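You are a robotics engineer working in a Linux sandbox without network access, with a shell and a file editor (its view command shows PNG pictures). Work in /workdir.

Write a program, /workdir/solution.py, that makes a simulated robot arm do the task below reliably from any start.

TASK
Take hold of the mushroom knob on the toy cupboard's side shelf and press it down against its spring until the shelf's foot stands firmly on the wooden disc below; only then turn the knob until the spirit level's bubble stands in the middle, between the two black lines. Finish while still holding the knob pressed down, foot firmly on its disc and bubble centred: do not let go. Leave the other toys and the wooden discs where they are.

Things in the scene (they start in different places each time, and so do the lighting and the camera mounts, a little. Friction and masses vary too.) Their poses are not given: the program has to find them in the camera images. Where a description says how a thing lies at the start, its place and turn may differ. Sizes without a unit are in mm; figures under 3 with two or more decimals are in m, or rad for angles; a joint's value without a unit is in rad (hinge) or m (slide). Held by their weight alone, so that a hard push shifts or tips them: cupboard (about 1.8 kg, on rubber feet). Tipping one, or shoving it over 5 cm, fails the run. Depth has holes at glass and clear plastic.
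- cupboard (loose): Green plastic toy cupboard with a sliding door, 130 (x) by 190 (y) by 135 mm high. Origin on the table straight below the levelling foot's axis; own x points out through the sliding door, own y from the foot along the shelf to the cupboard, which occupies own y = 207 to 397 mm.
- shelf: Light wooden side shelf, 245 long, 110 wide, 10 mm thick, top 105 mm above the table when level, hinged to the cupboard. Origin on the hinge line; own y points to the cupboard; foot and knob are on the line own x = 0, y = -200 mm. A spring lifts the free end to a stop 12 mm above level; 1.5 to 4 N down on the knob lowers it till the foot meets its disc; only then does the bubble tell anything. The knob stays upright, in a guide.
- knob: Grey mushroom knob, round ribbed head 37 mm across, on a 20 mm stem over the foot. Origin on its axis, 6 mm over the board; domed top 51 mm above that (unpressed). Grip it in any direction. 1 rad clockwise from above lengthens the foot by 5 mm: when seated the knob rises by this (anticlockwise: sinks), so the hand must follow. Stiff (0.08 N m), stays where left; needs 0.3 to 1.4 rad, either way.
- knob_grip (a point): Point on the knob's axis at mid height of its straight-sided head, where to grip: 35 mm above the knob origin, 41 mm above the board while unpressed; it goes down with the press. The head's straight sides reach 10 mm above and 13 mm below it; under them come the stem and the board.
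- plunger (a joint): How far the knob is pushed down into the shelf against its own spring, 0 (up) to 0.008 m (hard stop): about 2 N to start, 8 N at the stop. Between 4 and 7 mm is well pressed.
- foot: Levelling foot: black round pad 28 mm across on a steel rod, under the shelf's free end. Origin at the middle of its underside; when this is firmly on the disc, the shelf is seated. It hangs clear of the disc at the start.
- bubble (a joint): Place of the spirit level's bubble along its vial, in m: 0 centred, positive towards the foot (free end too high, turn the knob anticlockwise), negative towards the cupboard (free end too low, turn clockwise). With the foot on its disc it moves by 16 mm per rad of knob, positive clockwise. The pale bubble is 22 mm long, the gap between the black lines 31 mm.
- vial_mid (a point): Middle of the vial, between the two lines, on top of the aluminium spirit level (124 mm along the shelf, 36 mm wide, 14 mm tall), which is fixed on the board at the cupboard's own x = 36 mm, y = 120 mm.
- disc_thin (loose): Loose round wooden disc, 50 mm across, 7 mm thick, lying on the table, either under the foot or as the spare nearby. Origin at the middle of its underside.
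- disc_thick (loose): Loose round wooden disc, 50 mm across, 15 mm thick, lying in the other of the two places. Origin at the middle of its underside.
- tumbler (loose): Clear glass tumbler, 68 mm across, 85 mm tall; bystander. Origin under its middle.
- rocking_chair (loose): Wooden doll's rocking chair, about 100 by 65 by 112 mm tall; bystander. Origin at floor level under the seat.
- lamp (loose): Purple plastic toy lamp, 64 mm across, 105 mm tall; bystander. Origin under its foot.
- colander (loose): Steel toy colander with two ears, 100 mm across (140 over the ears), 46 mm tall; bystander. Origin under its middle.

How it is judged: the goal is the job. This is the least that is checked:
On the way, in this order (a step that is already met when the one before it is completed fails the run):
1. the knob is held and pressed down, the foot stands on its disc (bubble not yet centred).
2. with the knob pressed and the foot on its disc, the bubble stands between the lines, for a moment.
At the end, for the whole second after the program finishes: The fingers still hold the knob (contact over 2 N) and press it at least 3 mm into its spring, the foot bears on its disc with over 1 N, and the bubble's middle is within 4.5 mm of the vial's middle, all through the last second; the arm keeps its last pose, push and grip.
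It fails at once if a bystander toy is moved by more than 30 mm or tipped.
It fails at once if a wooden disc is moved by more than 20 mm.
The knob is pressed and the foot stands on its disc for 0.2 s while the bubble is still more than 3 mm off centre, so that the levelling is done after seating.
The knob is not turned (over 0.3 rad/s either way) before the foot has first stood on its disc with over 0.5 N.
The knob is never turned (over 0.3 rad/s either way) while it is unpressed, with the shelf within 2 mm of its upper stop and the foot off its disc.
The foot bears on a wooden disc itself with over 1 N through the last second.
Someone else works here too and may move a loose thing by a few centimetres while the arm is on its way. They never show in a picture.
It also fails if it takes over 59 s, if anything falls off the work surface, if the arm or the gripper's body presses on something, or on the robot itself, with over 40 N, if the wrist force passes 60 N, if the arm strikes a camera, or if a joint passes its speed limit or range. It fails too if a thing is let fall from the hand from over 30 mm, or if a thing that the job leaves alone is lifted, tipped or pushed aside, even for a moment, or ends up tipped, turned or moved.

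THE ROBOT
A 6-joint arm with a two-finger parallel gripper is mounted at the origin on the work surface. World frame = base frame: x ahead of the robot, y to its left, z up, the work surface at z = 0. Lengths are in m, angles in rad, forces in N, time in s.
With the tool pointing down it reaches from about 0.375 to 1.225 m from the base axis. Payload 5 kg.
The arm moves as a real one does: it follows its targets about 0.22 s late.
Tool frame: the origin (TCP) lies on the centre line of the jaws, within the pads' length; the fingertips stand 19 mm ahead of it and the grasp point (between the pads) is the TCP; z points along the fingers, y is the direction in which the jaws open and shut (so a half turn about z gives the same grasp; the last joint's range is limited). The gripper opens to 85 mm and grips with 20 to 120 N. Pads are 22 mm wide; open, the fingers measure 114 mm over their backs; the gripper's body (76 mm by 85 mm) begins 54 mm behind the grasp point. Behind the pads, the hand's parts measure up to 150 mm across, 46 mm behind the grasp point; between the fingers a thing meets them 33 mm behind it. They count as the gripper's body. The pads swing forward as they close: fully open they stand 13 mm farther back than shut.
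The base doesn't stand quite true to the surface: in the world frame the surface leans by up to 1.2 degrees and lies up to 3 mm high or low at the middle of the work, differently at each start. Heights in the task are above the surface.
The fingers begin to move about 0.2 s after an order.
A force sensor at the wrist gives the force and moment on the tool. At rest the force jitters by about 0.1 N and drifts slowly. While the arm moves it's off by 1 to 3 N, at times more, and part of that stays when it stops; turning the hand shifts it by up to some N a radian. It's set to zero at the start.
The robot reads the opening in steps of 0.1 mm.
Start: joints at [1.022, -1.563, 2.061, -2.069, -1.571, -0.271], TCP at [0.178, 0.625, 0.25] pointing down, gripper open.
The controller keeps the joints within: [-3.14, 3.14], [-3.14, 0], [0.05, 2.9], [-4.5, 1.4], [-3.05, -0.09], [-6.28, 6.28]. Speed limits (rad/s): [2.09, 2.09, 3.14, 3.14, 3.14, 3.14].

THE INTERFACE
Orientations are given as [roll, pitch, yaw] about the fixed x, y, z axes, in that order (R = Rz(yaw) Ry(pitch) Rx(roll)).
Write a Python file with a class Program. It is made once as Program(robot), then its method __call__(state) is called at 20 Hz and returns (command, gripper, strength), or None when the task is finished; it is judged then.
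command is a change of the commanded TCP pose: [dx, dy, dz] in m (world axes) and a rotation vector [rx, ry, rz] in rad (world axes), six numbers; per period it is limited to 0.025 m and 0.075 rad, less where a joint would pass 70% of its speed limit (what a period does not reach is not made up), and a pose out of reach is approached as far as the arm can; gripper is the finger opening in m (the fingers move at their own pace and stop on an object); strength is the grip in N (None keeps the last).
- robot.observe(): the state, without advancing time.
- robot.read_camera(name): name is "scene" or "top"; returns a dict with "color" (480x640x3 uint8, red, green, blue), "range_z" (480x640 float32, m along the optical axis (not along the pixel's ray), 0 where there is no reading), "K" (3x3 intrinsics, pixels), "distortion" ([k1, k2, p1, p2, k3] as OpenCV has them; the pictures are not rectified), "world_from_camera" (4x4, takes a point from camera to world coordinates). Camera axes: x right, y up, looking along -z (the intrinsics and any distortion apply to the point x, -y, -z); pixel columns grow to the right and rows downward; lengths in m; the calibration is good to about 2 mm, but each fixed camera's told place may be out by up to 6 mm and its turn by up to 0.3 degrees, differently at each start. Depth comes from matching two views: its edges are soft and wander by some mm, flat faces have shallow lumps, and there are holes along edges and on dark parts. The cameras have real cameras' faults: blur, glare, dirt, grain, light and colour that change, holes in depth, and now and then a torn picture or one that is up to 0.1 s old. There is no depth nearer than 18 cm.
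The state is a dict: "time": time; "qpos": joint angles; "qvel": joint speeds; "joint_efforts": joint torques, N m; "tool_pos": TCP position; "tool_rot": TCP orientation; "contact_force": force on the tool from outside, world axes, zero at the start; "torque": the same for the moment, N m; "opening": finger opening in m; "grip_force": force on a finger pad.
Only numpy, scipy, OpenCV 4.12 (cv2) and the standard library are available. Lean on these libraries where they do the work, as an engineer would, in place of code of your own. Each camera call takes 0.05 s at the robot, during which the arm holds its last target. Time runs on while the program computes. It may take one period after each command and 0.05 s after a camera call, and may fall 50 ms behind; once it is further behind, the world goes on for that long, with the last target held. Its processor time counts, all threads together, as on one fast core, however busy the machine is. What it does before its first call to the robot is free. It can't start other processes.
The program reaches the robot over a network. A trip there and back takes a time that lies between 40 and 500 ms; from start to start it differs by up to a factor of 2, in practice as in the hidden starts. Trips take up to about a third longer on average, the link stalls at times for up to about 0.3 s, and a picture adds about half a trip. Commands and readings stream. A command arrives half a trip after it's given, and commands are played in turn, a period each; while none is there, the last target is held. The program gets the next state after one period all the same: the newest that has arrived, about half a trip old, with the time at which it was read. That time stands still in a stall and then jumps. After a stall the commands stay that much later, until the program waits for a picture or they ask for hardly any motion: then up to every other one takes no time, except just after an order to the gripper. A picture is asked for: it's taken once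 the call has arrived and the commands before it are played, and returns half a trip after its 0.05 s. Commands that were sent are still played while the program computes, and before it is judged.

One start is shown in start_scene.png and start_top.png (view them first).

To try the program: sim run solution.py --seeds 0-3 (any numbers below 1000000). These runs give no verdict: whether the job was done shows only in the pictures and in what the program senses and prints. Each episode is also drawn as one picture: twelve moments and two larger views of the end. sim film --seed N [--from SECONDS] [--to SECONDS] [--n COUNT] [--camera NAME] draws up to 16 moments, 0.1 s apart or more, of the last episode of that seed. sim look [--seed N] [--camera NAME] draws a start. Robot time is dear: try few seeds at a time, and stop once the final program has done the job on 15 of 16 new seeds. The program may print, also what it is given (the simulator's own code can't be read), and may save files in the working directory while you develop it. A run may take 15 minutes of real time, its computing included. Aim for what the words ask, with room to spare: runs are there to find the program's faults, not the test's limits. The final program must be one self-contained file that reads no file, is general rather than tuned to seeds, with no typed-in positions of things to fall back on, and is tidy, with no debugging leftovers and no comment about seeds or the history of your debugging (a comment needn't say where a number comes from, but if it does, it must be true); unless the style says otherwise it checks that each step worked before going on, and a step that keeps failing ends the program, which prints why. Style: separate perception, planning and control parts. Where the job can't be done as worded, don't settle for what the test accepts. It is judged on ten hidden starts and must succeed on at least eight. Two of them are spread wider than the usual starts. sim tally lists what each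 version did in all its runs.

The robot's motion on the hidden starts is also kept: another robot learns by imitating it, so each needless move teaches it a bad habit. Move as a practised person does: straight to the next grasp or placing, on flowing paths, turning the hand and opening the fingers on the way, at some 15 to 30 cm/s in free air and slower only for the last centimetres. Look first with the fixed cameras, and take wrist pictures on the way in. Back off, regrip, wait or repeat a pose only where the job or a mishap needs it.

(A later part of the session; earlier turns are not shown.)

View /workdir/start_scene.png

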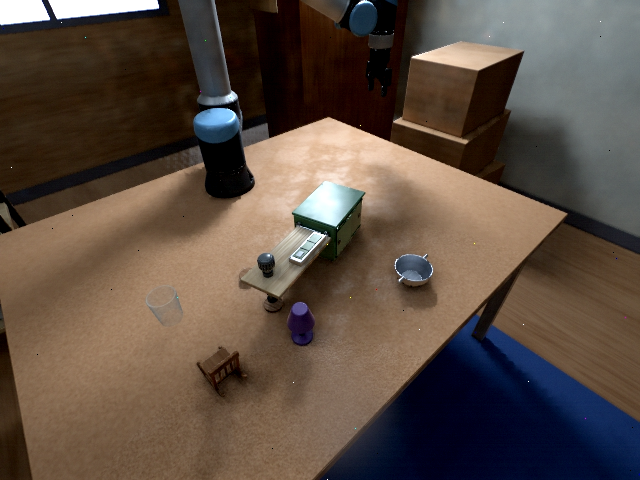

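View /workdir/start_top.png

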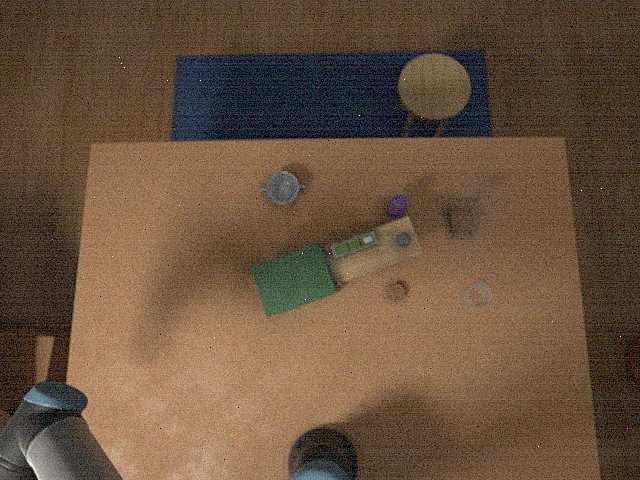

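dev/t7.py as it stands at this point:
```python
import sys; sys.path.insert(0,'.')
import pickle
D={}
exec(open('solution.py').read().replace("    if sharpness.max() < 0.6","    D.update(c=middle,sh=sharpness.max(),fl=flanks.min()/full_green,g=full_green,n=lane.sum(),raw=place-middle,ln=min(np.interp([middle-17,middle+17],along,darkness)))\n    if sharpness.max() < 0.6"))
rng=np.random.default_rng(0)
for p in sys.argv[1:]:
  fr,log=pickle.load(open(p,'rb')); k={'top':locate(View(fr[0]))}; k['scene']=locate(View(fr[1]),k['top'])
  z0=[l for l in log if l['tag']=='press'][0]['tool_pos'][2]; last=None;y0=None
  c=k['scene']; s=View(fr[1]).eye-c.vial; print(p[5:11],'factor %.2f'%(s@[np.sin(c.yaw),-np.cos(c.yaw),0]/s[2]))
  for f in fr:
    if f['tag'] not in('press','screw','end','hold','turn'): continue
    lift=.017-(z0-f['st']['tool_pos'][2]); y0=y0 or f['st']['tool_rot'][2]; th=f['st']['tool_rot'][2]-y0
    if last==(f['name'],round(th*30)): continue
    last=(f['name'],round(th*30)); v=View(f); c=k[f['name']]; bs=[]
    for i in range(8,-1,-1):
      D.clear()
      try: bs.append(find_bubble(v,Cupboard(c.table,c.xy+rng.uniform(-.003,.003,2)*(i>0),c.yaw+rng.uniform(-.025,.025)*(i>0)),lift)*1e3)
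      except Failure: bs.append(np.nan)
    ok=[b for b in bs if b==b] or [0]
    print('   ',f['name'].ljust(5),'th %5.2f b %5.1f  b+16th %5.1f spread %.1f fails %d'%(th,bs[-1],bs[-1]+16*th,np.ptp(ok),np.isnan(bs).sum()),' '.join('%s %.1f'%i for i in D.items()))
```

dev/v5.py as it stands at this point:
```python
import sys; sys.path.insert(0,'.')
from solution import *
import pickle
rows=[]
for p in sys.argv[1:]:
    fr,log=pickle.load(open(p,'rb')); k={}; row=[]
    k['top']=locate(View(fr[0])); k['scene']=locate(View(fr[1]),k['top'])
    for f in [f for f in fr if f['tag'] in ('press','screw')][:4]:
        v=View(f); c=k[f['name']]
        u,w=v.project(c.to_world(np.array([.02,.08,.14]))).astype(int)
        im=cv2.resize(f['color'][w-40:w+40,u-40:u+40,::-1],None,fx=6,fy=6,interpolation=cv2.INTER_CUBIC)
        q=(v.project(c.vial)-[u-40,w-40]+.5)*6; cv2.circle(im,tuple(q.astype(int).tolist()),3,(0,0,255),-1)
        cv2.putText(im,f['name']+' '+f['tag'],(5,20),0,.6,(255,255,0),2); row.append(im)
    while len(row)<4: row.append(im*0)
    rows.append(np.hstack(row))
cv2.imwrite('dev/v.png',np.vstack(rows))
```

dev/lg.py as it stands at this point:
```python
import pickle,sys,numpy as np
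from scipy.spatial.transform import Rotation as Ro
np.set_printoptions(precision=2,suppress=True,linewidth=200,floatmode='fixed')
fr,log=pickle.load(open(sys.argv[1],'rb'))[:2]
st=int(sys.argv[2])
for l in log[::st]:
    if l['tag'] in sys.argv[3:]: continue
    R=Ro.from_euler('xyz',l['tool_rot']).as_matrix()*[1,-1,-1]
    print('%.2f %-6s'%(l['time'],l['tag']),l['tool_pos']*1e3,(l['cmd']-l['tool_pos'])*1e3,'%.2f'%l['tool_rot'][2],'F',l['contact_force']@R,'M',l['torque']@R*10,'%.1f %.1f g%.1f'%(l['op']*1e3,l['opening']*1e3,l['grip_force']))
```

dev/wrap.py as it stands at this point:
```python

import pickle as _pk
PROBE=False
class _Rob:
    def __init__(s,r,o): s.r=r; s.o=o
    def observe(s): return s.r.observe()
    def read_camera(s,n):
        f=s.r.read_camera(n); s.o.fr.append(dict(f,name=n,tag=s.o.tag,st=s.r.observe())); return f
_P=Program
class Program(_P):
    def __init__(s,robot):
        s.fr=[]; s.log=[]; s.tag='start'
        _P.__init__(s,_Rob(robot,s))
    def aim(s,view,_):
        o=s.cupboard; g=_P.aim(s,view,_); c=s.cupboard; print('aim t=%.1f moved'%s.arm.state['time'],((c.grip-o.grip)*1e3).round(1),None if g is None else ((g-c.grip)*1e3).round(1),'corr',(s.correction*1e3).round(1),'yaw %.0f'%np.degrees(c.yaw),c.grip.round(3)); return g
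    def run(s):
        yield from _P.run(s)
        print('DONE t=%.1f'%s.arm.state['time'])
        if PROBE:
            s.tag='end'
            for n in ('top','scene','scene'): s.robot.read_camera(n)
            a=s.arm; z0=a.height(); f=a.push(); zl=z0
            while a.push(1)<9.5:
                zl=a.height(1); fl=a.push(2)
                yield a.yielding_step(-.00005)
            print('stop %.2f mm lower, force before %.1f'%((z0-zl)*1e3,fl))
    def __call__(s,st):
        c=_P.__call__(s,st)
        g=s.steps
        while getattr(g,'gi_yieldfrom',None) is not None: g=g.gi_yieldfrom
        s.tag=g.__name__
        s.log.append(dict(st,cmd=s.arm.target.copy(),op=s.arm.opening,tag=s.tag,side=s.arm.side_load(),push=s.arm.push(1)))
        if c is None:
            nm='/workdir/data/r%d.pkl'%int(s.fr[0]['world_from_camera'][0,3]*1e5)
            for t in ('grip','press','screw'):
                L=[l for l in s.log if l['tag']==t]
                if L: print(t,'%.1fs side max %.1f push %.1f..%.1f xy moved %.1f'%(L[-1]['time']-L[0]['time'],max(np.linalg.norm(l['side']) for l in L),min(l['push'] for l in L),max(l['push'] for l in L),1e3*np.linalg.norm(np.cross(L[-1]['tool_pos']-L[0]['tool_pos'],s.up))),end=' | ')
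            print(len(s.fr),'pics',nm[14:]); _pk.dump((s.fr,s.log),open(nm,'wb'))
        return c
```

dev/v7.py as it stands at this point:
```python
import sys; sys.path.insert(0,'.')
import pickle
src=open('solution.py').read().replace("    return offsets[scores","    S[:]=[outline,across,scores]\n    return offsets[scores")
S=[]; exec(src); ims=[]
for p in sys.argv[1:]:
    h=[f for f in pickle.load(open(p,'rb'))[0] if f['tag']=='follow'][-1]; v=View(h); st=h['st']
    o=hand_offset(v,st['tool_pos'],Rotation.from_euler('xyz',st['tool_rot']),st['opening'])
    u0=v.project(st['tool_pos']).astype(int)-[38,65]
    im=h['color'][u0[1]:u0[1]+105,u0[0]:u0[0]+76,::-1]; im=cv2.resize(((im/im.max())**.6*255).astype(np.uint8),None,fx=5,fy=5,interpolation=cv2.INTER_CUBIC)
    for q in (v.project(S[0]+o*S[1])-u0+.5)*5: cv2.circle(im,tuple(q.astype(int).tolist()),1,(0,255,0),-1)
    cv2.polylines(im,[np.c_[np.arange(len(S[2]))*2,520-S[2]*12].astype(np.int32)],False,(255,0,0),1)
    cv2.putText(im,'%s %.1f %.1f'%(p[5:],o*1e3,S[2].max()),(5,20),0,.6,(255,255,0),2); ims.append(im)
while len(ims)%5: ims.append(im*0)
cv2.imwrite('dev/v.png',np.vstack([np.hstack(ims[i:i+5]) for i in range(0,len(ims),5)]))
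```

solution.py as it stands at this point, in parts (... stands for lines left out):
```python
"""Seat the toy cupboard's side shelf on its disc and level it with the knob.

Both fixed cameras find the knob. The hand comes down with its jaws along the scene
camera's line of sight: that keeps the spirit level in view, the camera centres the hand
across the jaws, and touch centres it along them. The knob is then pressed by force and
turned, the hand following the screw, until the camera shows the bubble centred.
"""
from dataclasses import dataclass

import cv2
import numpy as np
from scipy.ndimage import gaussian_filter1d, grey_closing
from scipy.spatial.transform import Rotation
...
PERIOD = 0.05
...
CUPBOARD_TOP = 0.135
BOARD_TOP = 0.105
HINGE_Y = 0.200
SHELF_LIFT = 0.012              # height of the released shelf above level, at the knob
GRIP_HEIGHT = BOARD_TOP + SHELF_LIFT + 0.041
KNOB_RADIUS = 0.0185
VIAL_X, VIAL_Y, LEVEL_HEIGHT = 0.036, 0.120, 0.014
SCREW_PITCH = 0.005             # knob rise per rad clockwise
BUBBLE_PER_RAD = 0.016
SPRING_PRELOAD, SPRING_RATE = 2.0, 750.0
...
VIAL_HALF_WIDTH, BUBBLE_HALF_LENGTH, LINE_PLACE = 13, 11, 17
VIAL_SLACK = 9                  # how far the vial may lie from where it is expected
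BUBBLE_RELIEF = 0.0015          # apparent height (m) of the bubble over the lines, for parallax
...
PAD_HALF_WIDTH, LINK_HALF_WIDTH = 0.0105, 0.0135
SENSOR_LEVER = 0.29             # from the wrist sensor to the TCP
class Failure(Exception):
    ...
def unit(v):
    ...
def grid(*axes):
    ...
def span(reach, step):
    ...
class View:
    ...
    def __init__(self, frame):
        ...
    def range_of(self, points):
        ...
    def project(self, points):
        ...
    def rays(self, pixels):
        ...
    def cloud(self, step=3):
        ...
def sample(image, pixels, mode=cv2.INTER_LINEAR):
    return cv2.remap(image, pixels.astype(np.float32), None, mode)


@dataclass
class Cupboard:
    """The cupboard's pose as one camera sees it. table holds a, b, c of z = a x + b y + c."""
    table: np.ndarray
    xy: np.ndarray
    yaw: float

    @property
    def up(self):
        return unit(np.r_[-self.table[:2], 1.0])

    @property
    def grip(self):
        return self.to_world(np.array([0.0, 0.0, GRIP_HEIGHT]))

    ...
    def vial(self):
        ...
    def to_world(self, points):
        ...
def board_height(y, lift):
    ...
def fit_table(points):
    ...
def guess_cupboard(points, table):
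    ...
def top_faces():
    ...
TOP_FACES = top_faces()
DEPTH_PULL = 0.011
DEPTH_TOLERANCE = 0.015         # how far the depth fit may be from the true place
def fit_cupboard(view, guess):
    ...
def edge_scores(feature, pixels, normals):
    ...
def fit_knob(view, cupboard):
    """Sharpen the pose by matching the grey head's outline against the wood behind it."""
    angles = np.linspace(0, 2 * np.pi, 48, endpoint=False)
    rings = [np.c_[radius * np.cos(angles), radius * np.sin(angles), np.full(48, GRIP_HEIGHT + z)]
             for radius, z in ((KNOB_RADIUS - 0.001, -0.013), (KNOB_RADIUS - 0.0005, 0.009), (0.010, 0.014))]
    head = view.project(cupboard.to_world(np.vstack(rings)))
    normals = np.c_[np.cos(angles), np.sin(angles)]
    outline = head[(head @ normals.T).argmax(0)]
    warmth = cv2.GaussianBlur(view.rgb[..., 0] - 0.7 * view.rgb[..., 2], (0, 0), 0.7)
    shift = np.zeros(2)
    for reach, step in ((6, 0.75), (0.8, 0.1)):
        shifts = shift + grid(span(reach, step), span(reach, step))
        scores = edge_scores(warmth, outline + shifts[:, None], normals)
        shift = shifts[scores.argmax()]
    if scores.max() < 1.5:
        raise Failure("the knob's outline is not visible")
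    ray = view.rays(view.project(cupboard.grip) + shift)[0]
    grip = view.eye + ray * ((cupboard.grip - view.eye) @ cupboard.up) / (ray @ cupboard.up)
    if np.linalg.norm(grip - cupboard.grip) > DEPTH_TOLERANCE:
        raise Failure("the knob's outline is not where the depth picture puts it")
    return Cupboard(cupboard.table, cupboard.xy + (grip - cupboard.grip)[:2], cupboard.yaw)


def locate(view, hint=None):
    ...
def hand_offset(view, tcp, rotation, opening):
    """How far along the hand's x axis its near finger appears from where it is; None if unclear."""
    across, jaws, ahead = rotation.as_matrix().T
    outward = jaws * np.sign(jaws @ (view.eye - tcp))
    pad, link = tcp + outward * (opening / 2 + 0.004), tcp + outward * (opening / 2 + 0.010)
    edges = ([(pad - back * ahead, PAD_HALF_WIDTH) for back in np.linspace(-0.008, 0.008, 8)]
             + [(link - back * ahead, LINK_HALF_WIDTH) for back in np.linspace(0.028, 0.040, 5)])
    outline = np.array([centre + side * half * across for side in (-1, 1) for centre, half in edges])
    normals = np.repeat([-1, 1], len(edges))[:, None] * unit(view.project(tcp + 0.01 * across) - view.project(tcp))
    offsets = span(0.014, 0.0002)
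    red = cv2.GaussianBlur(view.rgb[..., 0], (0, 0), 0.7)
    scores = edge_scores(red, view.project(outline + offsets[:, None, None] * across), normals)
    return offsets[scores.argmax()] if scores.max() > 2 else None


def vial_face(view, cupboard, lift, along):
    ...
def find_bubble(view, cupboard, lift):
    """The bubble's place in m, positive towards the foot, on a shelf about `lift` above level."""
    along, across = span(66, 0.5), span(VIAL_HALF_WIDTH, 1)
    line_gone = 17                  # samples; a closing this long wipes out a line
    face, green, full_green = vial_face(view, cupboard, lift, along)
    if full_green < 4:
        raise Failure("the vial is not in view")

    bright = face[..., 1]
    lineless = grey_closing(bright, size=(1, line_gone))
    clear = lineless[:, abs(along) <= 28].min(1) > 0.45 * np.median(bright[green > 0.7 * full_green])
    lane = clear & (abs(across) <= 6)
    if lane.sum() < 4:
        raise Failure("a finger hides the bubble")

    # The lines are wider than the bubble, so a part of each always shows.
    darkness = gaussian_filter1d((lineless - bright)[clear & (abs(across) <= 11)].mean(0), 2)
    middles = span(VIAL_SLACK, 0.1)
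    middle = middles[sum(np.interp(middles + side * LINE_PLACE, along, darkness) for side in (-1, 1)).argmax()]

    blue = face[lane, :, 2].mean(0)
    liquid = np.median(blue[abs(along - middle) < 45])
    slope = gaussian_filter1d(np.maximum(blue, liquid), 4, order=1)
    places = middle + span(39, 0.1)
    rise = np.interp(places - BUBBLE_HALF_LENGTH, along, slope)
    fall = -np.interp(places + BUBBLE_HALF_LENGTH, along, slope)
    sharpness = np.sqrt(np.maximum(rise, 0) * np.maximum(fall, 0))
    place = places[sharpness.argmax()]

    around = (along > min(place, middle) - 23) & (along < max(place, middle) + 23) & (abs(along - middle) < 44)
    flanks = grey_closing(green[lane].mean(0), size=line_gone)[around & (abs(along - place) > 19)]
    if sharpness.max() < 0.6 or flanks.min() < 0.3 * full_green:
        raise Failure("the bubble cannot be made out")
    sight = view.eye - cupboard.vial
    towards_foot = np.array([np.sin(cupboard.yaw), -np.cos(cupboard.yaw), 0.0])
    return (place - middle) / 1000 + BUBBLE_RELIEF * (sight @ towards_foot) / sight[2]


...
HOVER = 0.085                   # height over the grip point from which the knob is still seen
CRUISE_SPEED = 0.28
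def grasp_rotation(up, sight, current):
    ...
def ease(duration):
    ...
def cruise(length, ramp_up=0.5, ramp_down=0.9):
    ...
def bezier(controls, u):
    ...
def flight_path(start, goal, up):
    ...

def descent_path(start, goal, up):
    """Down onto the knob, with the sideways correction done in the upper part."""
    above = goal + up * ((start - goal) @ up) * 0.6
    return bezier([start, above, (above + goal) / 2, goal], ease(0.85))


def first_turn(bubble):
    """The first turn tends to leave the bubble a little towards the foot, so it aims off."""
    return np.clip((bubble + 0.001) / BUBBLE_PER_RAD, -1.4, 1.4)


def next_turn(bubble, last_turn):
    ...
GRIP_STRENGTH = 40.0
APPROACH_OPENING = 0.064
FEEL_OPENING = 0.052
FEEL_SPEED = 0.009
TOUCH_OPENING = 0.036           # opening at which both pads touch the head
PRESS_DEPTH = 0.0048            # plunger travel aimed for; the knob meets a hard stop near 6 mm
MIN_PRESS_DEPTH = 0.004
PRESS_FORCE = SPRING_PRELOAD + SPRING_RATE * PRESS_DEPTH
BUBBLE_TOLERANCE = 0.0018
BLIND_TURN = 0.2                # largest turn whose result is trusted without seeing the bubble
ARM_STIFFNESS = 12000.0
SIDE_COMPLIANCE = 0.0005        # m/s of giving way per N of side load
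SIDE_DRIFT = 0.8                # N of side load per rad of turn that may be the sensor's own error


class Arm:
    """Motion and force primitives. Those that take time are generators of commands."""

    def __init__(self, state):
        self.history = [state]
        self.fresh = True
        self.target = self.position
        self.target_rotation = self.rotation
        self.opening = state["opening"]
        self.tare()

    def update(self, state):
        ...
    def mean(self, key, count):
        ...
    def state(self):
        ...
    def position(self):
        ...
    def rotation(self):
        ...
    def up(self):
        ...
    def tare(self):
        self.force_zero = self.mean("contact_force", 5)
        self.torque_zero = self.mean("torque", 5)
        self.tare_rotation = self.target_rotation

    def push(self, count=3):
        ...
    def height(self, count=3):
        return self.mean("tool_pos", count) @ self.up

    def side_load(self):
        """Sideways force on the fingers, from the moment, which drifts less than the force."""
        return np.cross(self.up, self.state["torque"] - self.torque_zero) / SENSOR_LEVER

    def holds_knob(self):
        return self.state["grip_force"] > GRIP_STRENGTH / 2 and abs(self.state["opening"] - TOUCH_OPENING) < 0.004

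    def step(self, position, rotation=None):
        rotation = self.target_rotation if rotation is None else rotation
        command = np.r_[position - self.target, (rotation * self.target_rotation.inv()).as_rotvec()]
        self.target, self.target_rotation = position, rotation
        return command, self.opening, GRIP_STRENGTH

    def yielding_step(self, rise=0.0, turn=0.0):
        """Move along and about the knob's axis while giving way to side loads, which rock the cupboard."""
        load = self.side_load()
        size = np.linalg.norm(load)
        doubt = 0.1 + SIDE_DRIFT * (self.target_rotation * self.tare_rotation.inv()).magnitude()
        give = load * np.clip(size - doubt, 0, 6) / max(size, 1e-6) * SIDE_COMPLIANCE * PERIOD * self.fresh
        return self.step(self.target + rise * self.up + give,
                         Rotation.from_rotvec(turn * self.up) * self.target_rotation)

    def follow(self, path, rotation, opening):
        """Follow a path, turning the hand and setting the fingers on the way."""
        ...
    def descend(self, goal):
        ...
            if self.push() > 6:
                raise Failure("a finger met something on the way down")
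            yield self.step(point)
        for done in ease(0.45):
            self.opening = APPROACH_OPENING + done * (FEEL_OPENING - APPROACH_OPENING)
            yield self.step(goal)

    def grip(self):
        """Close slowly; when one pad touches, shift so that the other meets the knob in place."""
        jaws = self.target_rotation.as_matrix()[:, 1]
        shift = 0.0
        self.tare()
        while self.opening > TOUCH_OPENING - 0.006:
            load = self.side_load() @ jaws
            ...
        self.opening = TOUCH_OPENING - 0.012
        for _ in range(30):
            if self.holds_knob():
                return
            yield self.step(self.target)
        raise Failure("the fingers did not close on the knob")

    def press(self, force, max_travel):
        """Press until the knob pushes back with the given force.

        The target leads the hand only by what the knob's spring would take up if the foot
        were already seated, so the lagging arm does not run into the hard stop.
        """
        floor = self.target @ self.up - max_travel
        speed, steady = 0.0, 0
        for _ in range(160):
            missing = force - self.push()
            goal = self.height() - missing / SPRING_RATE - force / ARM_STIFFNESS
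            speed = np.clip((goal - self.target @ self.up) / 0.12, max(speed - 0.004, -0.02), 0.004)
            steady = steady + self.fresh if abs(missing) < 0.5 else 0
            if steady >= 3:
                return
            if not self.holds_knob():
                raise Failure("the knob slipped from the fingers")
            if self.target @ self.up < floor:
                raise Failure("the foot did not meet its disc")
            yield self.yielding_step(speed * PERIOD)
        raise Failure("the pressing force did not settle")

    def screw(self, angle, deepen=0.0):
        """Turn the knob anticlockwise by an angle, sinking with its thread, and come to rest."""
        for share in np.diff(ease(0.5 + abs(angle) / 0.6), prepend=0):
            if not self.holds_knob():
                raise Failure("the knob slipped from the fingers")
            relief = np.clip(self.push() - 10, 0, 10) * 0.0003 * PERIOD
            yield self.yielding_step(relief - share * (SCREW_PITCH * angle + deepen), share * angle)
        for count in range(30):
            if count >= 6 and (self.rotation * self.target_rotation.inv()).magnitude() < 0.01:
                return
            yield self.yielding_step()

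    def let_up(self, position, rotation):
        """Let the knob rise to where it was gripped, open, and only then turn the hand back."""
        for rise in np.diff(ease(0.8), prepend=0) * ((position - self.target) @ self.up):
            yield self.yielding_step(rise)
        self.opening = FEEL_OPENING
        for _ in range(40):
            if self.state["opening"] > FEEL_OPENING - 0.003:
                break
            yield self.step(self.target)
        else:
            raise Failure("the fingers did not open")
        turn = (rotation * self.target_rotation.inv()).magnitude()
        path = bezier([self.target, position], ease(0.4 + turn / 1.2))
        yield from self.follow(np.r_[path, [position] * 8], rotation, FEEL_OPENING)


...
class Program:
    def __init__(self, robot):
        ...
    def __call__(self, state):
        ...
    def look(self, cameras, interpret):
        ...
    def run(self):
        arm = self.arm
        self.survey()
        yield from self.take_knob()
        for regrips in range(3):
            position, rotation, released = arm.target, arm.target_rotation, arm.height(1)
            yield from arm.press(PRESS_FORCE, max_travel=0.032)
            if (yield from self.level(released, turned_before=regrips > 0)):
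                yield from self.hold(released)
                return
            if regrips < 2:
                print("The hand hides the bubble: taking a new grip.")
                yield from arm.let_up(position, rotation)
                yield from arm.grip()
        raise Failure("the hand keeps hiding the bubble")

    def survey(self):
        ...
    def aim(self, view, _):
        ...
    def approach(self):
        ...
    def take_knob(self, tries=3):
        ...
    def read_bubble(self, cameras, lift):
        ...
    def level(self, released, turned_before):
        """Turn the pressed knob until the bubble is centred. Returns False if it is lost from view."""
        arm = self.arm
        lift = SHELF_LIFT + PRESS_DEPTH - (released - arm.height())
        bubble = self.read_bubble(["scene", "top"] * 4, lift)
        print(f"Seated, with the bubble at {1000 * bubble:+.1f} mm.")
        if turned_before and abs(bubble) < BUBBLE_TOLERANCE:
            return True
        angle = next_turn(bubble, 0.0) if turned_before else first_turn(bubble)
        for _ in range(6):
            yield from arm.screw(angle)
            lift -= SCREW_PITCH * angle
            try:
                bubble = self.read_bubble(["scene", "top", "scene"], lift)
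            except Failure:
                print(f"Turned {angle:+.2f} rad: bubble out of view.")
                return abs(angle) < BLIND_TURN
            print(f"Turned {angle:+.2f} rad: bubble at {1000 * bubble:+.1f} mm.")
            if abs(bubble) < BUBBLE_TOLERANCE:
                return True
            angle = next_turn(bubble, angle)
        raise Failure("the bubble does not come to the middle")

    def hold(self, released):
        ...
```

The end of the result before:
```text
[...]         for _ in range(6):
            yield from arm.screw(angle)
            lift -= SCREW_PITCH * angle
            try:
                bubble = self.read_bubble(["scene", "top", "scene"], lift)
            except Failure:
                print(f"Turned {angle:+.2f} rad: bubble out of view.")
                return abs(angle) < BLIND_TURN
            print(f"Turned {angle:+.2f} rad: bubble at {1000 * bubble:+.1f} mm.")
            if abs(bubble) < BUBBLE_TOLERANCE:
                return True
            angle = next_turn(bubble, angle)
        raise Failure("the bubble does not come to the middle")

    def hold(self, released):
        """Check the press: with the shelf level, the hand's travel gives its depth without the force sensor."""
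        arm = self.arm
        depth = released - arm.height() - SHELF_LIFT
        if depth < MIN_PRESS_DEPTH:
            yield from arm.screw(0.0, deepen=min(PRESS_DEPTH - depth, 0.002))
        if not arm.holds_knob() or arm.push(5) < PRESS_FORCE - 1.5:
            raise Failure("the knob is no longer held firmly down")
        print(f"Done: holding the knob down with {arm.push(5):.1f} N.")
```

```bash
cd /workdir; cat solution.py dev/wrap.py | sed 's/; _pk.dump.*//' > dev/w.py; cat >> dev/w.py <<'E'
def _lv(s,released,turned_before):
    a=s.arm; ey=np.array([-np.sin(s.cupboard.yaw),np.cos(s.cupboard.yaw),0]); p0=a.position
    for d in [.0004]*7+[-.0004]*2+[0]:
        tr=released-a.height(1)
        b=s.read_bubble(['scene'],.017-tr)
        print('dy %.2f b %.1f offset %.1f load %.1f push %.1f'%((a.position-p0)@ey*1e3,b*1e3,b*1e3+3200*(tr-.0169),a.side_load()@ey,a.push(3)))
        for i in range(10): yield a.step(a.target+ey*d/2*(i<2))
    return True
Program.level=_lv
E
sim run dev/w.py --seeds 34; sim run dev/w.py --seeds 51
```

```text
seed 34: ran (19.18 s)
  peaks (forces smoothed over 0.04 s; joint_speed as a share of its limit): {'wrist_N': 11.89, 'joint_speed': 0.33}
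  printed:
    aim t=4.2 moved [ 2.4 -1.3 -0. ] [ 0.6 -0.1 -3.6] corr [-0.4 -1.7 -3.6] yaw 12 [ 0.443 -0.067  0.16 ]
    dy -0.04 b -2.9 offset 6.3 load -0.2 push 5.4
    dy 0.28 b -4.4 offset 5.5 load -0.7 push 5.6
    dy 0.63 b -6.9 offset 2.9 load -1.4 push 5.5
    dy 0.98 b -9.4 offset 0.3 load -2.0 push 5.4
    dy 1.32 b -10.9 offset -1.4 load -3.1 push 5.4
    dy 1.52 b -11.8 offset -2.6 load -5.7 push 5.1
    dy 1.73 b -11.9 offset -3.1 load -8.1 push 5.3
    dy 1.96 b -12.0 offset -3.6 load -10.6 push 5.1
    dy 1.72 b -12.4 offset -3.8 load -8.5 push 5.1
    dy 1.48 b -11.9 offset -2.9 load -6.1 push 5.1
    Done: holding the knob down with 5.2 N.
    DONE t=17.8
    grip 2.1s side max 2.2 push -0.3..1.4 xy moved 2.2 | press 2.8s side max 1.4 push 1.4..5.6 xy moved 0.8 | 13 pics r40788.pkl
seed 34 drawn, picture: /workdir/pics/film_40_34.png
1 run
seed 51: ran (18.88 s)
  peaks (forces smoothed over 0.04 s; joint_speed as a share of its limit): {'wrist_N': 12.06, 'joint_speed': 0.32}
  printed:
    aim t=4.6 moved [ 1.2 -0.8  0. ] [ 4.5  2.7 -3.8] corr [ 5.2  4.2 -3.8] yaw -23 [ 0.447 -0.175  0.156]
    dy -0.10 b -7.1 offset 6.5 load -0.8 push 5.6
    dy 0.22 b -8.1 offset 6.4 load -1.1 push 5.6
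    dy 0.60 b -10.1 offset 4.3 load -1.5 push 5.6
    dy 0.98 b -12.1 offset 2.2 load -2.0 push 5.6
    dy 1.35 b -14.1 offset 0.2 load -2.5 push 5.4
    dy 1.62 b -14.1 offset 0.2 load -5.0 push 5.5
    dy 1.87 b -14.6 offset -0.5 load -7.7 push 5.7
    dy 2.12 b -15.6 offset -1.6 load -10.3 push 5.6
    dy 1.84 b -14.6 offset -0.6 load -8.2 push 5.6
    dy 1.60 b -14.6 offset -0.4 load -5.5 push 5.3
    Done: holding the knob down with 5.5 N.
    DONE t=17.5
    grip 1.7s side max 2.9 push -0.4..1.7 xy moved 4.8 | press 2.9s side max 1.7 push 1.2..5.4 xy moved 1.1 | 13 pics r41380.pkl
seed 51 drawn, picture: /workdir/pics/film_41_51.png
1 run
```

```bash
cd /workdir; python3 - <<'E'
s=open('solution.py').read()
def rep(a,b):
    global s
    assert s.count(a)==1,a
    s=s.replace(a,b)
def between(a,b,new):
    global s
    i=s.index(a); j=s.index(b,i) if b else len(s); s=s[:i]+new+s[j:]
between("def first_turn","# -------",'''def centring_turn(bubble):
    """Anticlockwise turn of the knob that brings the bubble to the middle."""
    return np.clip(bubble / BUBBLE_PER_RAD, -1.5, 1.5)


''')
rep("        angle = next_turn(bubble, 0.0) if turned_before else first_turn(bubble)\n        for _ in range(6):\n","        for _ in range(6):\n            angle = centring_turn(bubble)\n")
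rep("            angle = next_turn(bubble, angle)\n","")
between("SIDE_COMPLIANCE =","\n\nclass Arm",'''SIDE_COMPLIANCE = 0.00025       # m/s of giving way per N of side load
LEAN_FORCE = 4.2                # push along the shelf; without it the shelf's spring lifts the cupboard's far feet
''')
rep("        self.tare_rotation = self.target_rotation\n","")
rep('''        self.opening = state["opening"]
''','''        self.opening = state["opening"]
        self.lean = np.zeros(3)     # sideways force that the hand should put on the knob
''')
between("    def yielding_step","        return self.step(self.target + rise",'''    def yielding_step(self, rise=0.0, turn=0.0):
        """Move along and about the knob's axis, giving way to any side load but that of the lean."""
        excess = self.side_load() + self.lean
        size = np.linalg.norm(excess)
        give = excess * np.clip(size - 0.3, 0, 10) / max(size, 1e-6) * SIDE_COMPLIANCE * PERIOD * self.fresh
''')
rep('''    def holds_knob(self):''','''    def leaning(self):
        return -self.side_load() @ unit(self.lean) > np.linalg.norm(self.lean) - 1.0

    def holds_knob(self):''')
rep('''    def press(self, force, max_travel):
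        """Press until the knob pushes back with the given force.
''','''    def press(self, force, lean, max_travel):
        """Press until the knob pushes back with the given force, building up the lean on the way.
''')
rep('''        for _ in range(160):
''','''        for count in range(160):
            self.lean = lean * min((count + 1) * PERIOD / 0.5, 1)
''')
rep("magnitude() < 0.01:","magnitude() < 0.01 and self.leaning():")
rep('''        for rise in np.diff(ease(0.8), prepend=0) * ((position - self.target) @ self.up):
''','''        self.lean = np.zeros(3)
        for rise in np.diff(ease(0.8), prepend=0) * ((position - self.target) @ self.up):
''')
rep("arm.press(PRESS_FORCE, max_travel","arm.press(PRESS_FORCE, LEAN_FORCE * self.cupboard.along, max_travel")
rep('''    @property
    def grip(self):''','''    @property
    def along(self):
        """Direction from the foot along the shelf to the cupboard."""
        return self.to_world(np.array([0.0, 1.0, 0.0])) - self.to_world(np.zeros(3))

    @property
    def grip(self):''')
rep('''    towards_foot = np.array([np.sin(cupboard.yaw), -np.cos(cupboard.yaw), 0.0])
''','')
rep("+ BUBBLE_RELIEF * (sight @ towards_foot)","- BUBBLE_RELIEF * (sight @ cupboard.along)")
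rep('''across the jaws, and touch centres it along them. The knob is then pressed by force and
turned, the hand following the screw, until the camera shows the bubble centred.''','''across the jaws, and touch centres it along them. The knob is then pressed by force, with
a light lean that keeps the cupboard flat on its feet, and turned, the hand following the
screw, until the camera shows the bubble centred.''')
open('solution.py','w').write(s)
w=open('dev/wrap.py').read()
w=w.replace("    def run(s):","""    def read_bubble(s,c,lift):
        b=_P.read_bubble(s,c,lift); a=s.arm; print('   offset %.1f lean %.1f across %.1f'%(b*1e3-3200*lift,-a.side_load()@s.cupboard.along,a.side_load()@np.cross(s.cupboard.along,a.up))); return b
    def run(s):""")
open('dev/wrap.py','w').write(w)
E
cat solution.py dev/wrap.py > dev/w.py; sim run dev/w.py --seeds 34-35; sim run dev/w.py --seeds 50-51;  sim run dev/w.py --seeds 54
```

```text
seed 34: ran (14.46 s, 0.07 s of it while the program computed)
  peaks (forces smoothed over 0.04 s; joint_speed as a share of its limit): {'wrist_N': 6.87, 'joint_speed': 0.33}
  printed:
    aim t=4.2 moved [ 2.4 -1.3 -0. ] [ 0.6 -0.1 -3.6] corr [-0.4 -1.7 -3.6] yaw 12 [ 0.443 -0.067  0.16 ]
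       offset -2.1 lean 3.6 across -1.1
    Seated, with the bubble at -10.9 mm.
       offset -1.5 lean 3.5 across -0.5
    Turned -0.68 rad: bubble at +0.6 mm.
    Done: holding the knob down with 5.4 N.
    DONE t=13.0
    grip 2.1s side max 2.2 push -0.3..1.4 xy moved 2.2 | press 2.8s side max 4.1 push 1.4..5.3 xy moved 0.5 | screw 2.2s side max 4.1 push 4.3..6.1 xy moved 0.4 | 5 pics r40788.pkl
seed 35: ran (12.55 s)
  peaks (forces smoothed over 0.04 s; joint_speed as a share of its limit): {'wrist_N': 7.81, 'joint_speed': 0.26}
  printed:
    aim t=4.1 moved [ 0.2  0.  -0. ] [-2.2  3.7 -0.5] corr [-1.9  4.  -0.5] yaw 28 [ 0.571 -0.012  0.162]
       offset -1.0 lean 3.3 across -1.0
    Seated, with the bubble at +7.1 mm.
       offset -0.9 lean 5.5 across 0.7
    Turned +0.44 rad: bubble at +0.1 mm.
    Done: holding the knob down with 5.2 N.
    DONE t=11.2
    grip 2.0s side max 3.0 push -0.2..1.3 xy moved 3.3 | press 1.8s side max 3.2 push 1.0..5.5 xy moved 0.4 | screw 1.7s side max 6.0 push 4.6..5.9 xy moved 0.3 | 5 pics r42171.pkl
seed 34 drawn, picture: /workdir/pics/film_43_34.png
seed 35 drawn, picture: /workdir/pics/film_43_35.png
2 run
seed 50: ran (18.72 s)
  peaks (forces smoothed over 0.04 s; joint_speed as a share of its limit): {'wrist_N': 12.62, 'joint_speed': 0.27}
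  printed:
    aim t=4.1 moved [ 0.3 -0.1 -0. ] [ 1.3 -0.3  3.5] corr [-2.2 -4.6  3.5] yaw 42 [ 0.545 -0.007  0.157]
       offset -1.0 lean 3.2 across -0.4
    Seated, with the bubble at -16.7 mm.
       offset 1.3 lean 5.7 across -1.0
    Turned -1.04 rad: bubble at +2.3 mm.
       offset -1.9 lean 3.6 across 0.6
    Turned +0.14 rad: bubble at -3.2 mm.
    Turned -0.20 rad: bubble out of view.
    Done: holding the knob down with 5.1 N.
    DONE t=17.4
    grip 2.2s side max 4.6 push -0.2..1.7 xy moved 1.9 | press 3.2s side max 3.8 push 1.6..5.3 xy moved 0.3 | screw 5.8s side max 11.8 push 4.1..6.1 xy moved 2.4 | 9 pics r43697.pkl
seed 51: ran (15.11 s, 0.06 s of it while the program computed)
  peaks (forces smoothed over 0.04 s; joint_speed as a share of its limit): {'wrist_N': 7.2, 'joint_speed': 0.32}
  printed:
    aim t=4.6 moved [ 1.2 -0.8  0. ] [ 4.5  2.7 -3.8] corr [ 5.2  4.2 -3.8] yaw -23 [ 0.447 -0.175  0.156]
       offset -0.3 lean 4.3 across -1.0
    Seated, with the bubble at -14.1 mm.
       offset -0.4 lean 3.7 across -1.4
    Turned -0.88 rad: bubble at -0.1 mm.
    Done: holding the knob down with 5.5 N.
    DONE t=13.7
    grip 1.7s side max 2.9 push -0.4..1.7 xy moved 4.8 | press 2.9s side max 4.4 push 1.2..5.5 xy moved 0.4 | screw 2.8s side max 4.5 push 4.3..7.1 xy moved 1.4 | 5 pics r41380.pkl
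seed 50 drawn, picture: /workdir/pics/film_45_50.png
seed 51 drawn, picture: /workdir/pics/film_45_51.png
2 run
seed 54: ran (13.92 s)
  peaks (forces smoothed over 0.04 s; joint_speed as a share of its limit): {'wrist_N': 6.87, 'joint_speed': 0.27}
  printed:
    aim t=4.5 moved [ 0.5 -0.1 -0. ] [-0.5 -3.   8.4] corr [ 0.5 -1.4  8.4] yaw 15 [ 0.558 -0.116  0.157]
       offset -2.0 lean 3.3 across -1.0
    Seated, with the bubble at +14.2 mm.
       offset -1.4 lean 4.1 across 0.9
    Turned +0.88 rad: bubble at +0.7 mm.
    Done: holding the knob down with 5.2 N.
    DONE t=12.6
    grip 2.2s side max 2.5 push -0.3..1.4 xy moved 1.6 | press 1.8s side max 3.0 push 1.5..5.4 xy moved 0.5 | screw 2.5s side max 4.5 push 4.4..6.6 xy moved 0.2 | 5 pics r43574.pkl
seed 54 drawn, picture: /workdir/pics/film_46_54.png
1 run
```

```bash
cd /workdir; python3 dev/t7.py data/r43697.pkl; cat > dev/v8.py <<'E'
import sys; sys.path.insert(0,'.')
import pickle
S=[];K=[]
exec(open('solution.py').read().replace("    return offsets[scores","    S[:]=[outline,across,scores]\n    return offsets[scores").replace("    ray = view.rays(view","    K[:]=[outline+shift]\n    ray = view.rays(view"))
ims=[]
for p in sys.argv[1:]:
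    fr,log=pickle.load(open(p,'rb')); h=[f for f in fr if f['tag']=='follow'][-1]; v=View(h); st=h['st']
    c=locate(View(fr[1]),locate(View(fr[0]))); c=fit_knob(v,fit_cupboard(v,c))
    o=hand_offset(v,st['tool_pos'],Rotation.from_euler('xyz',st['tool_rot']),st['opening'])
    L=[l for l in log if abs(l['time']-st['time'])<.45]; print(p,[(round(l['time']-st['time'],2),round((l['tool_pos']-st['tool_pos'])@S[1]*1e3,1)) for l in L[::2]])
    u0=v.project(st['tool_pos']).astype(int)-[20,18]
    im=h['color'][u0[1]:u0[1]+64,u0[0]:u0[0]+40,::-1]; im=cv2.resize(((im/im.max())**.7*255).astype(np.uint8),None,fx=12,fy=12,interpolation=cv2.INTER_CUBIC)
    for q in (np.r_[v.project(S[0]+o*S[1]),K[0]]-u0+.5)*12: cv2.circle(im,tuple(q.astype(int).tolist()),2,(0,255,0),-1)
    cv2.putText(im,'%s %.1f'%(p[5:],o*1e3),(5,20),0,.6,(255,255,0),2); ims.append(im)
cv2.imwrite('dev/v8.png',np.hstack(ims))
E
python3 dev/v8.py data/r43697.pkl data/r42171.pkl data/r43574.pkl data/r41380.pkl; python3 dev/v5.py data/r43697.pkl;python3 dev/lg.py data/r43697.pkl 3 follow descend grip press| cut -c1-150
```

View /workdir/dev/v8.png

View /workdir/dev/v.png

```text
r43697 factor 1.55
    scene th  0.00 b -16.2  b+16th -16.2 spread 0.5 fails 0 c -1.5 sh 7.1 fl 0.8 g 25.9 n 13.0 raw -18.5 ln 3.7
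    scene th -1.04 b   1.3  b+16th -15.4 spread 0.5 fails 2 c -1.5 sh 5.2 fl 0.6 g 18.7 n 4.0 raw -1.0 ln 2.1
    scene th -0.90 b  -3.2  b+16th -17.6 spread 0.5 fails 0 c -2.0 sh 6.5 fl 0.5 g 22.7 n 9.0 raw -5.5 ln 3.8
    scene th -1.10 b   2.5  b+16th -15.1 spread 0.5 fails 3 c -1.5 sh 3.0 fl 0.8 g 16.7 n 4.0 raw 0.2 ln 5.9
    top   th -1.10 b   nan  b+16th   nan spread 0.0 fails 9 c 2.0 sh 3.6 fl 0.0 g 25.4 n 13.0 raw -0.5 ln 0.8
    scene th -1.10 b   2.3  b+16th -15.3 spread 0.3 fails 2 c -1.5 sh 3.1 fl 0.7 g 17.2 n 4.0 raw 0.0 ln 6.7
data/r43697.pkl [(-0.41, np.float64(4.5)), (-0.31, np.float64(1.7)), (-0.21, np.float64(0.6)), (0.1, np.float64(-0.0)), (0.2, np.float64(-0.0)), (0.3, np.float64(0.2)), (0.4, np.float64(0.8))]
data/r42171.pkl [(-0.43, np.float64(4.9)), (-0.33, np.float64(1.9)), (-0.23, np.float64(0.7)), (0.05, np.float64(-0.0)), (0.15, np.float64(-0.1)), (0.25, np.float64(-0.0)), (0.35, np.float64(-0.0)), (0.45, np.float64(-0.1))]
data/r43574.pkl [(-0.41, np.float64(7.0)), (-0.31, np.float64(2.7)), (-0.21, np.float64(0.9)), (0.1, np.float64(-0.1)), (0.2, np.float64(-0.1)), (0.3, np.float64(-0.2)), (0.4, np.float64(-0.4))]
data/r41380.pkl [(-0.4, np.float64(5.3)), (-0.3, np.float64(2.0)), (-0.2, np.float64(0.7)), (0.1, np.float64(-0.1)), (0.19, np.float64(-0.1)), (0.3, np.float64(-0.2)), (0.39, np.float64(-0.4))]
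11.27 screw  [547.47  -8.06 138.89] [-0.68  0.36 -0.56] 0.89 F [ 0.32 -2.84  5.47] M [-9.47  2.34 -0.70] 24.0 34.8 g40.2
11.42 screw  [547.44  -8.06 138.85] [-0.67  0.37 -0.35] 0.89 F [ 0.24 -2.89  5.56] M [-9.47  2.09 -0.61] 24.0 34.8 g40.2
11.57 screw  [547.45  -8.06 138.90] [-0.69  0.37 -0.13] 0.89 F [ 0.57 -3.27  5.20] M [-10.26   2.50   0.36] 24.0 34.8 g40.3
11.72 screw  [547.48  -8.10 139.08] [-0.72  0.41  0.05] 0.86 F [ 0.21 -3.57  5.13] M [-12.34   2.12   0.42] 24.0 34.8 g40.3
11.87 screw  [547.51  -8.12 139.33] [-0.74  0.41  0.24] 0.82 F [ 0.14 -4.51  6.02] M [-14.85   1.58   0.25] 24.0 34.8 g40.3
12.02 screw  [547.60  -8.18 139.72] [-0.80  0.42  0.35] 0.75 F [ 1.24 -5.42  4.39] M [-18.30   0.96   0.26] 24.0 34.8 g40.3
12.17 screw  [547.69  -8.29 140.19] [-0.82  0.44  0.41] 0.67 F [ 1.34 -7.73  5.00] M [-21.96  -0.30   0.13] 24.0 34.8 g40.3
12.32 screw  [547.81  -8.41 140.72] [-0.85  0.43  0.43] 0.58 F [ 2.21 -7.24  5.80] M [-25.96  -1.93   0.09] 24.0 34.8 g40.3
12.47 screw  [547.94  -8.59 141.32] [-0.88  0.42  0.35] 0.48 F [ 3.73 -8.33  4.96] M [-29.62  -4.22  -0.16] 24.0 34.8 g40.4
12.62 screw  [548.04  -8.74 141.87] [-0.85  0.36  0.30] 0.37 F [ 4.52 -8.47  4.64] M [-31.75  -6.73  -0.22] 24.0 34.8 g40.4
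12.77 screw  [548.17  -8.97 142.46] [-0.86  0.33  0.15] 0.26 F [ 5.78 -8.62  5.13] M [-32.63  -9.33  -0.32] 24.0 34.8 g40.4
12.92 screw  [548.26  -9.17 142.94] [-0.84  0.27  0.03] 0.16 F [ 5.66 -8.65  5.30] M [-32.18 -11.60  -0.38] 24.0 34.8 g40.4
13.07 screw  [548.34  -9.39 143.35] [-0.83  0.23 -0.12] 0.07 F [ 6.65 -7.68  4.90] M [-30.45 -13.07  -0.35] 24.0 34.8 g40.4
13.22 screw  [548.40  -9.64 143.73] [-0.82  0.23 -0.33] -0.01 F [ 6.98 -7.18  4.18] M [-28.01 -14.11  -0.53] 24.0 34.8 g40.4
13.37 screw  [548.44  -9.84 144.00] [-0.80  0.20 -0.55] -0.08 F [ 7.36 -5.00  4.82] M [-25.07 -14.33  -0.60] 24.0 34.8 g40.4
13.52 screw  [548.43 -10.03 144.11] [-0.76  0.20 -0.66] -0.12 F [ 7.26 -4.01  5.68] M [-21.57 -13.78  -0.69] 24.0 34.8 g40.4
13.67 screw  [548.46 -10.19 144.21] [-0.76  0.22 -0.76] -0.14 F [ 6.10 -3.27  5.09] M [-18.04 -12.89  -0.78] 24.0 34.8 g40.4
14.03 screw  [548.45 -10.44 144.15] [-0.75  0.42 -0.77] -0.15 F [ 6.06 -0.69  5.13] M [-11.04 -11.07  -0.81] 24.0 34.8 g40.4
14.18 screw  [548.44 -10.43 144.14] [-0.73  0.39 -0.94] -0.15 F [ 5.90 -0.70  5.04] M [-10.47 -10.80  -0.78] 24.0 34.8 g40.4
14.32 screw  [548.44 -10.47 144.08] [-0.73  0.40 -1.10] -0.14 F [ 5.94 -0.40  5.30] M [ -9.35 -10.76  -2.40] 24.0 34.8 g40.4
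14.47 screw  [548.41 -10.43 143.91] [-0.71  0.36 -1.11] -0.11 F [6.49 0.26 5.60] M [-7.32 -9.93 -2.64] 24.0 34.8 g40.4
14.62 screw  [548.41 -10.41 143.69] [-0.70  0.35 -0.96] -0.07 F [5.72 1.02 5.13] M [-5.42 -9.36 -2.56] 24.0 34.8 g40.4
14.78 screw  [548.40 -10.38 143.50] [-0.69  0.37 -0.77] -0.04 F [5.56 1.35 4.90] M [-4.03 -9.05 -2.51] 24.0 34.8 g40.4
14.93 screw  [548.41 -10.36 143.41] [-0.69  0.40 -0.68] -0.02 F [5.22 0.99 5.60] M [-3.41 -8.98 -2.53] 24.0 34.8 g40.4
15.07 screw  [548.39 -10.32 143.35] [-0.67  0.42 -0.62] -0.01 F [5.25 0.96 5.49] M [-3.17 -8.95 -2.52] 24.0 34.8 g40.4
15.22 screw  [548.38 -10.26 143.34] [-0.66  0.41 -0.61] -0.01 F [4.91 1.17 5.46] M [-3.23 -8.61 -2.57] 24.0 34.8 g40.4
15.38 screw  [548.41 -10.23 143.34] [-0.69  0.43 -0.61] -0.01 F [5.08 1.14 5.35] M [-4.20 -8.83 -2.46] 24.0 34.8 g40.4
15.72 screw  [548.42 -10.17 143.37] [-0.70  0.39 -0.57] -0.01 F [4.98 0.27 5.38] M [-6.43 -8.67 -2.31] 24.0 34.8 g40.4
15.88 screw  [548.44 -10.18 143.39] [-0.71  0.41 -0.38] -0.01 F [5.03 0.01 5.31] M [-6.65 -8.65 -2.36] 24.0 34.8 g40.4
16.02 screw  [548.44 -10.17 143.43] [-0.71  0.41 -0.16] -0.02 F [ 5.12 -0.08  5.44] M [-8.15 -8.63 -0.72] 24.0 34.8 g40.4
16.18 screw  [548.42 -10.18 143.58] [-0.69  0.41 -0.05] -0.05 F [ 4.60 -0.58  5.55] M [-9.92 -9.14 -0.87] 24.0 34.8 g40.4
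16.32 screw  [548.46 -10.22 143.86] [-0.72  0.42 -0.16] -0.09 F [ 6.21 -1.20  5.11] M [-12.04  -9.83  -0.83] 24.0 34.8 g40.4
16.48 screw  [548.47 -10.26 144.13] [-0.73  0.40 -0.40] -0.14 F [ 5.64 -1.39  5.59] M [-13.71 -10.40  -1.00] 24.0 34.8 g40.4
16.62 screw  [548.48 -10.35 144.30] [-0.74  0.40 -0.57] -0.18 F [ 6.10 -1.41  5.02] M [-14.80 -10.96  -0.81] 24.0 34.8 g40.4
16.77 run    [548.48 -10.43 144.41] [-0.75  0.42 -0.68] -0.20 F [ 6.14 -1.68  5.30] M [-15.00 -11.34  -0.76] 24.0 34.8 g40.4
```

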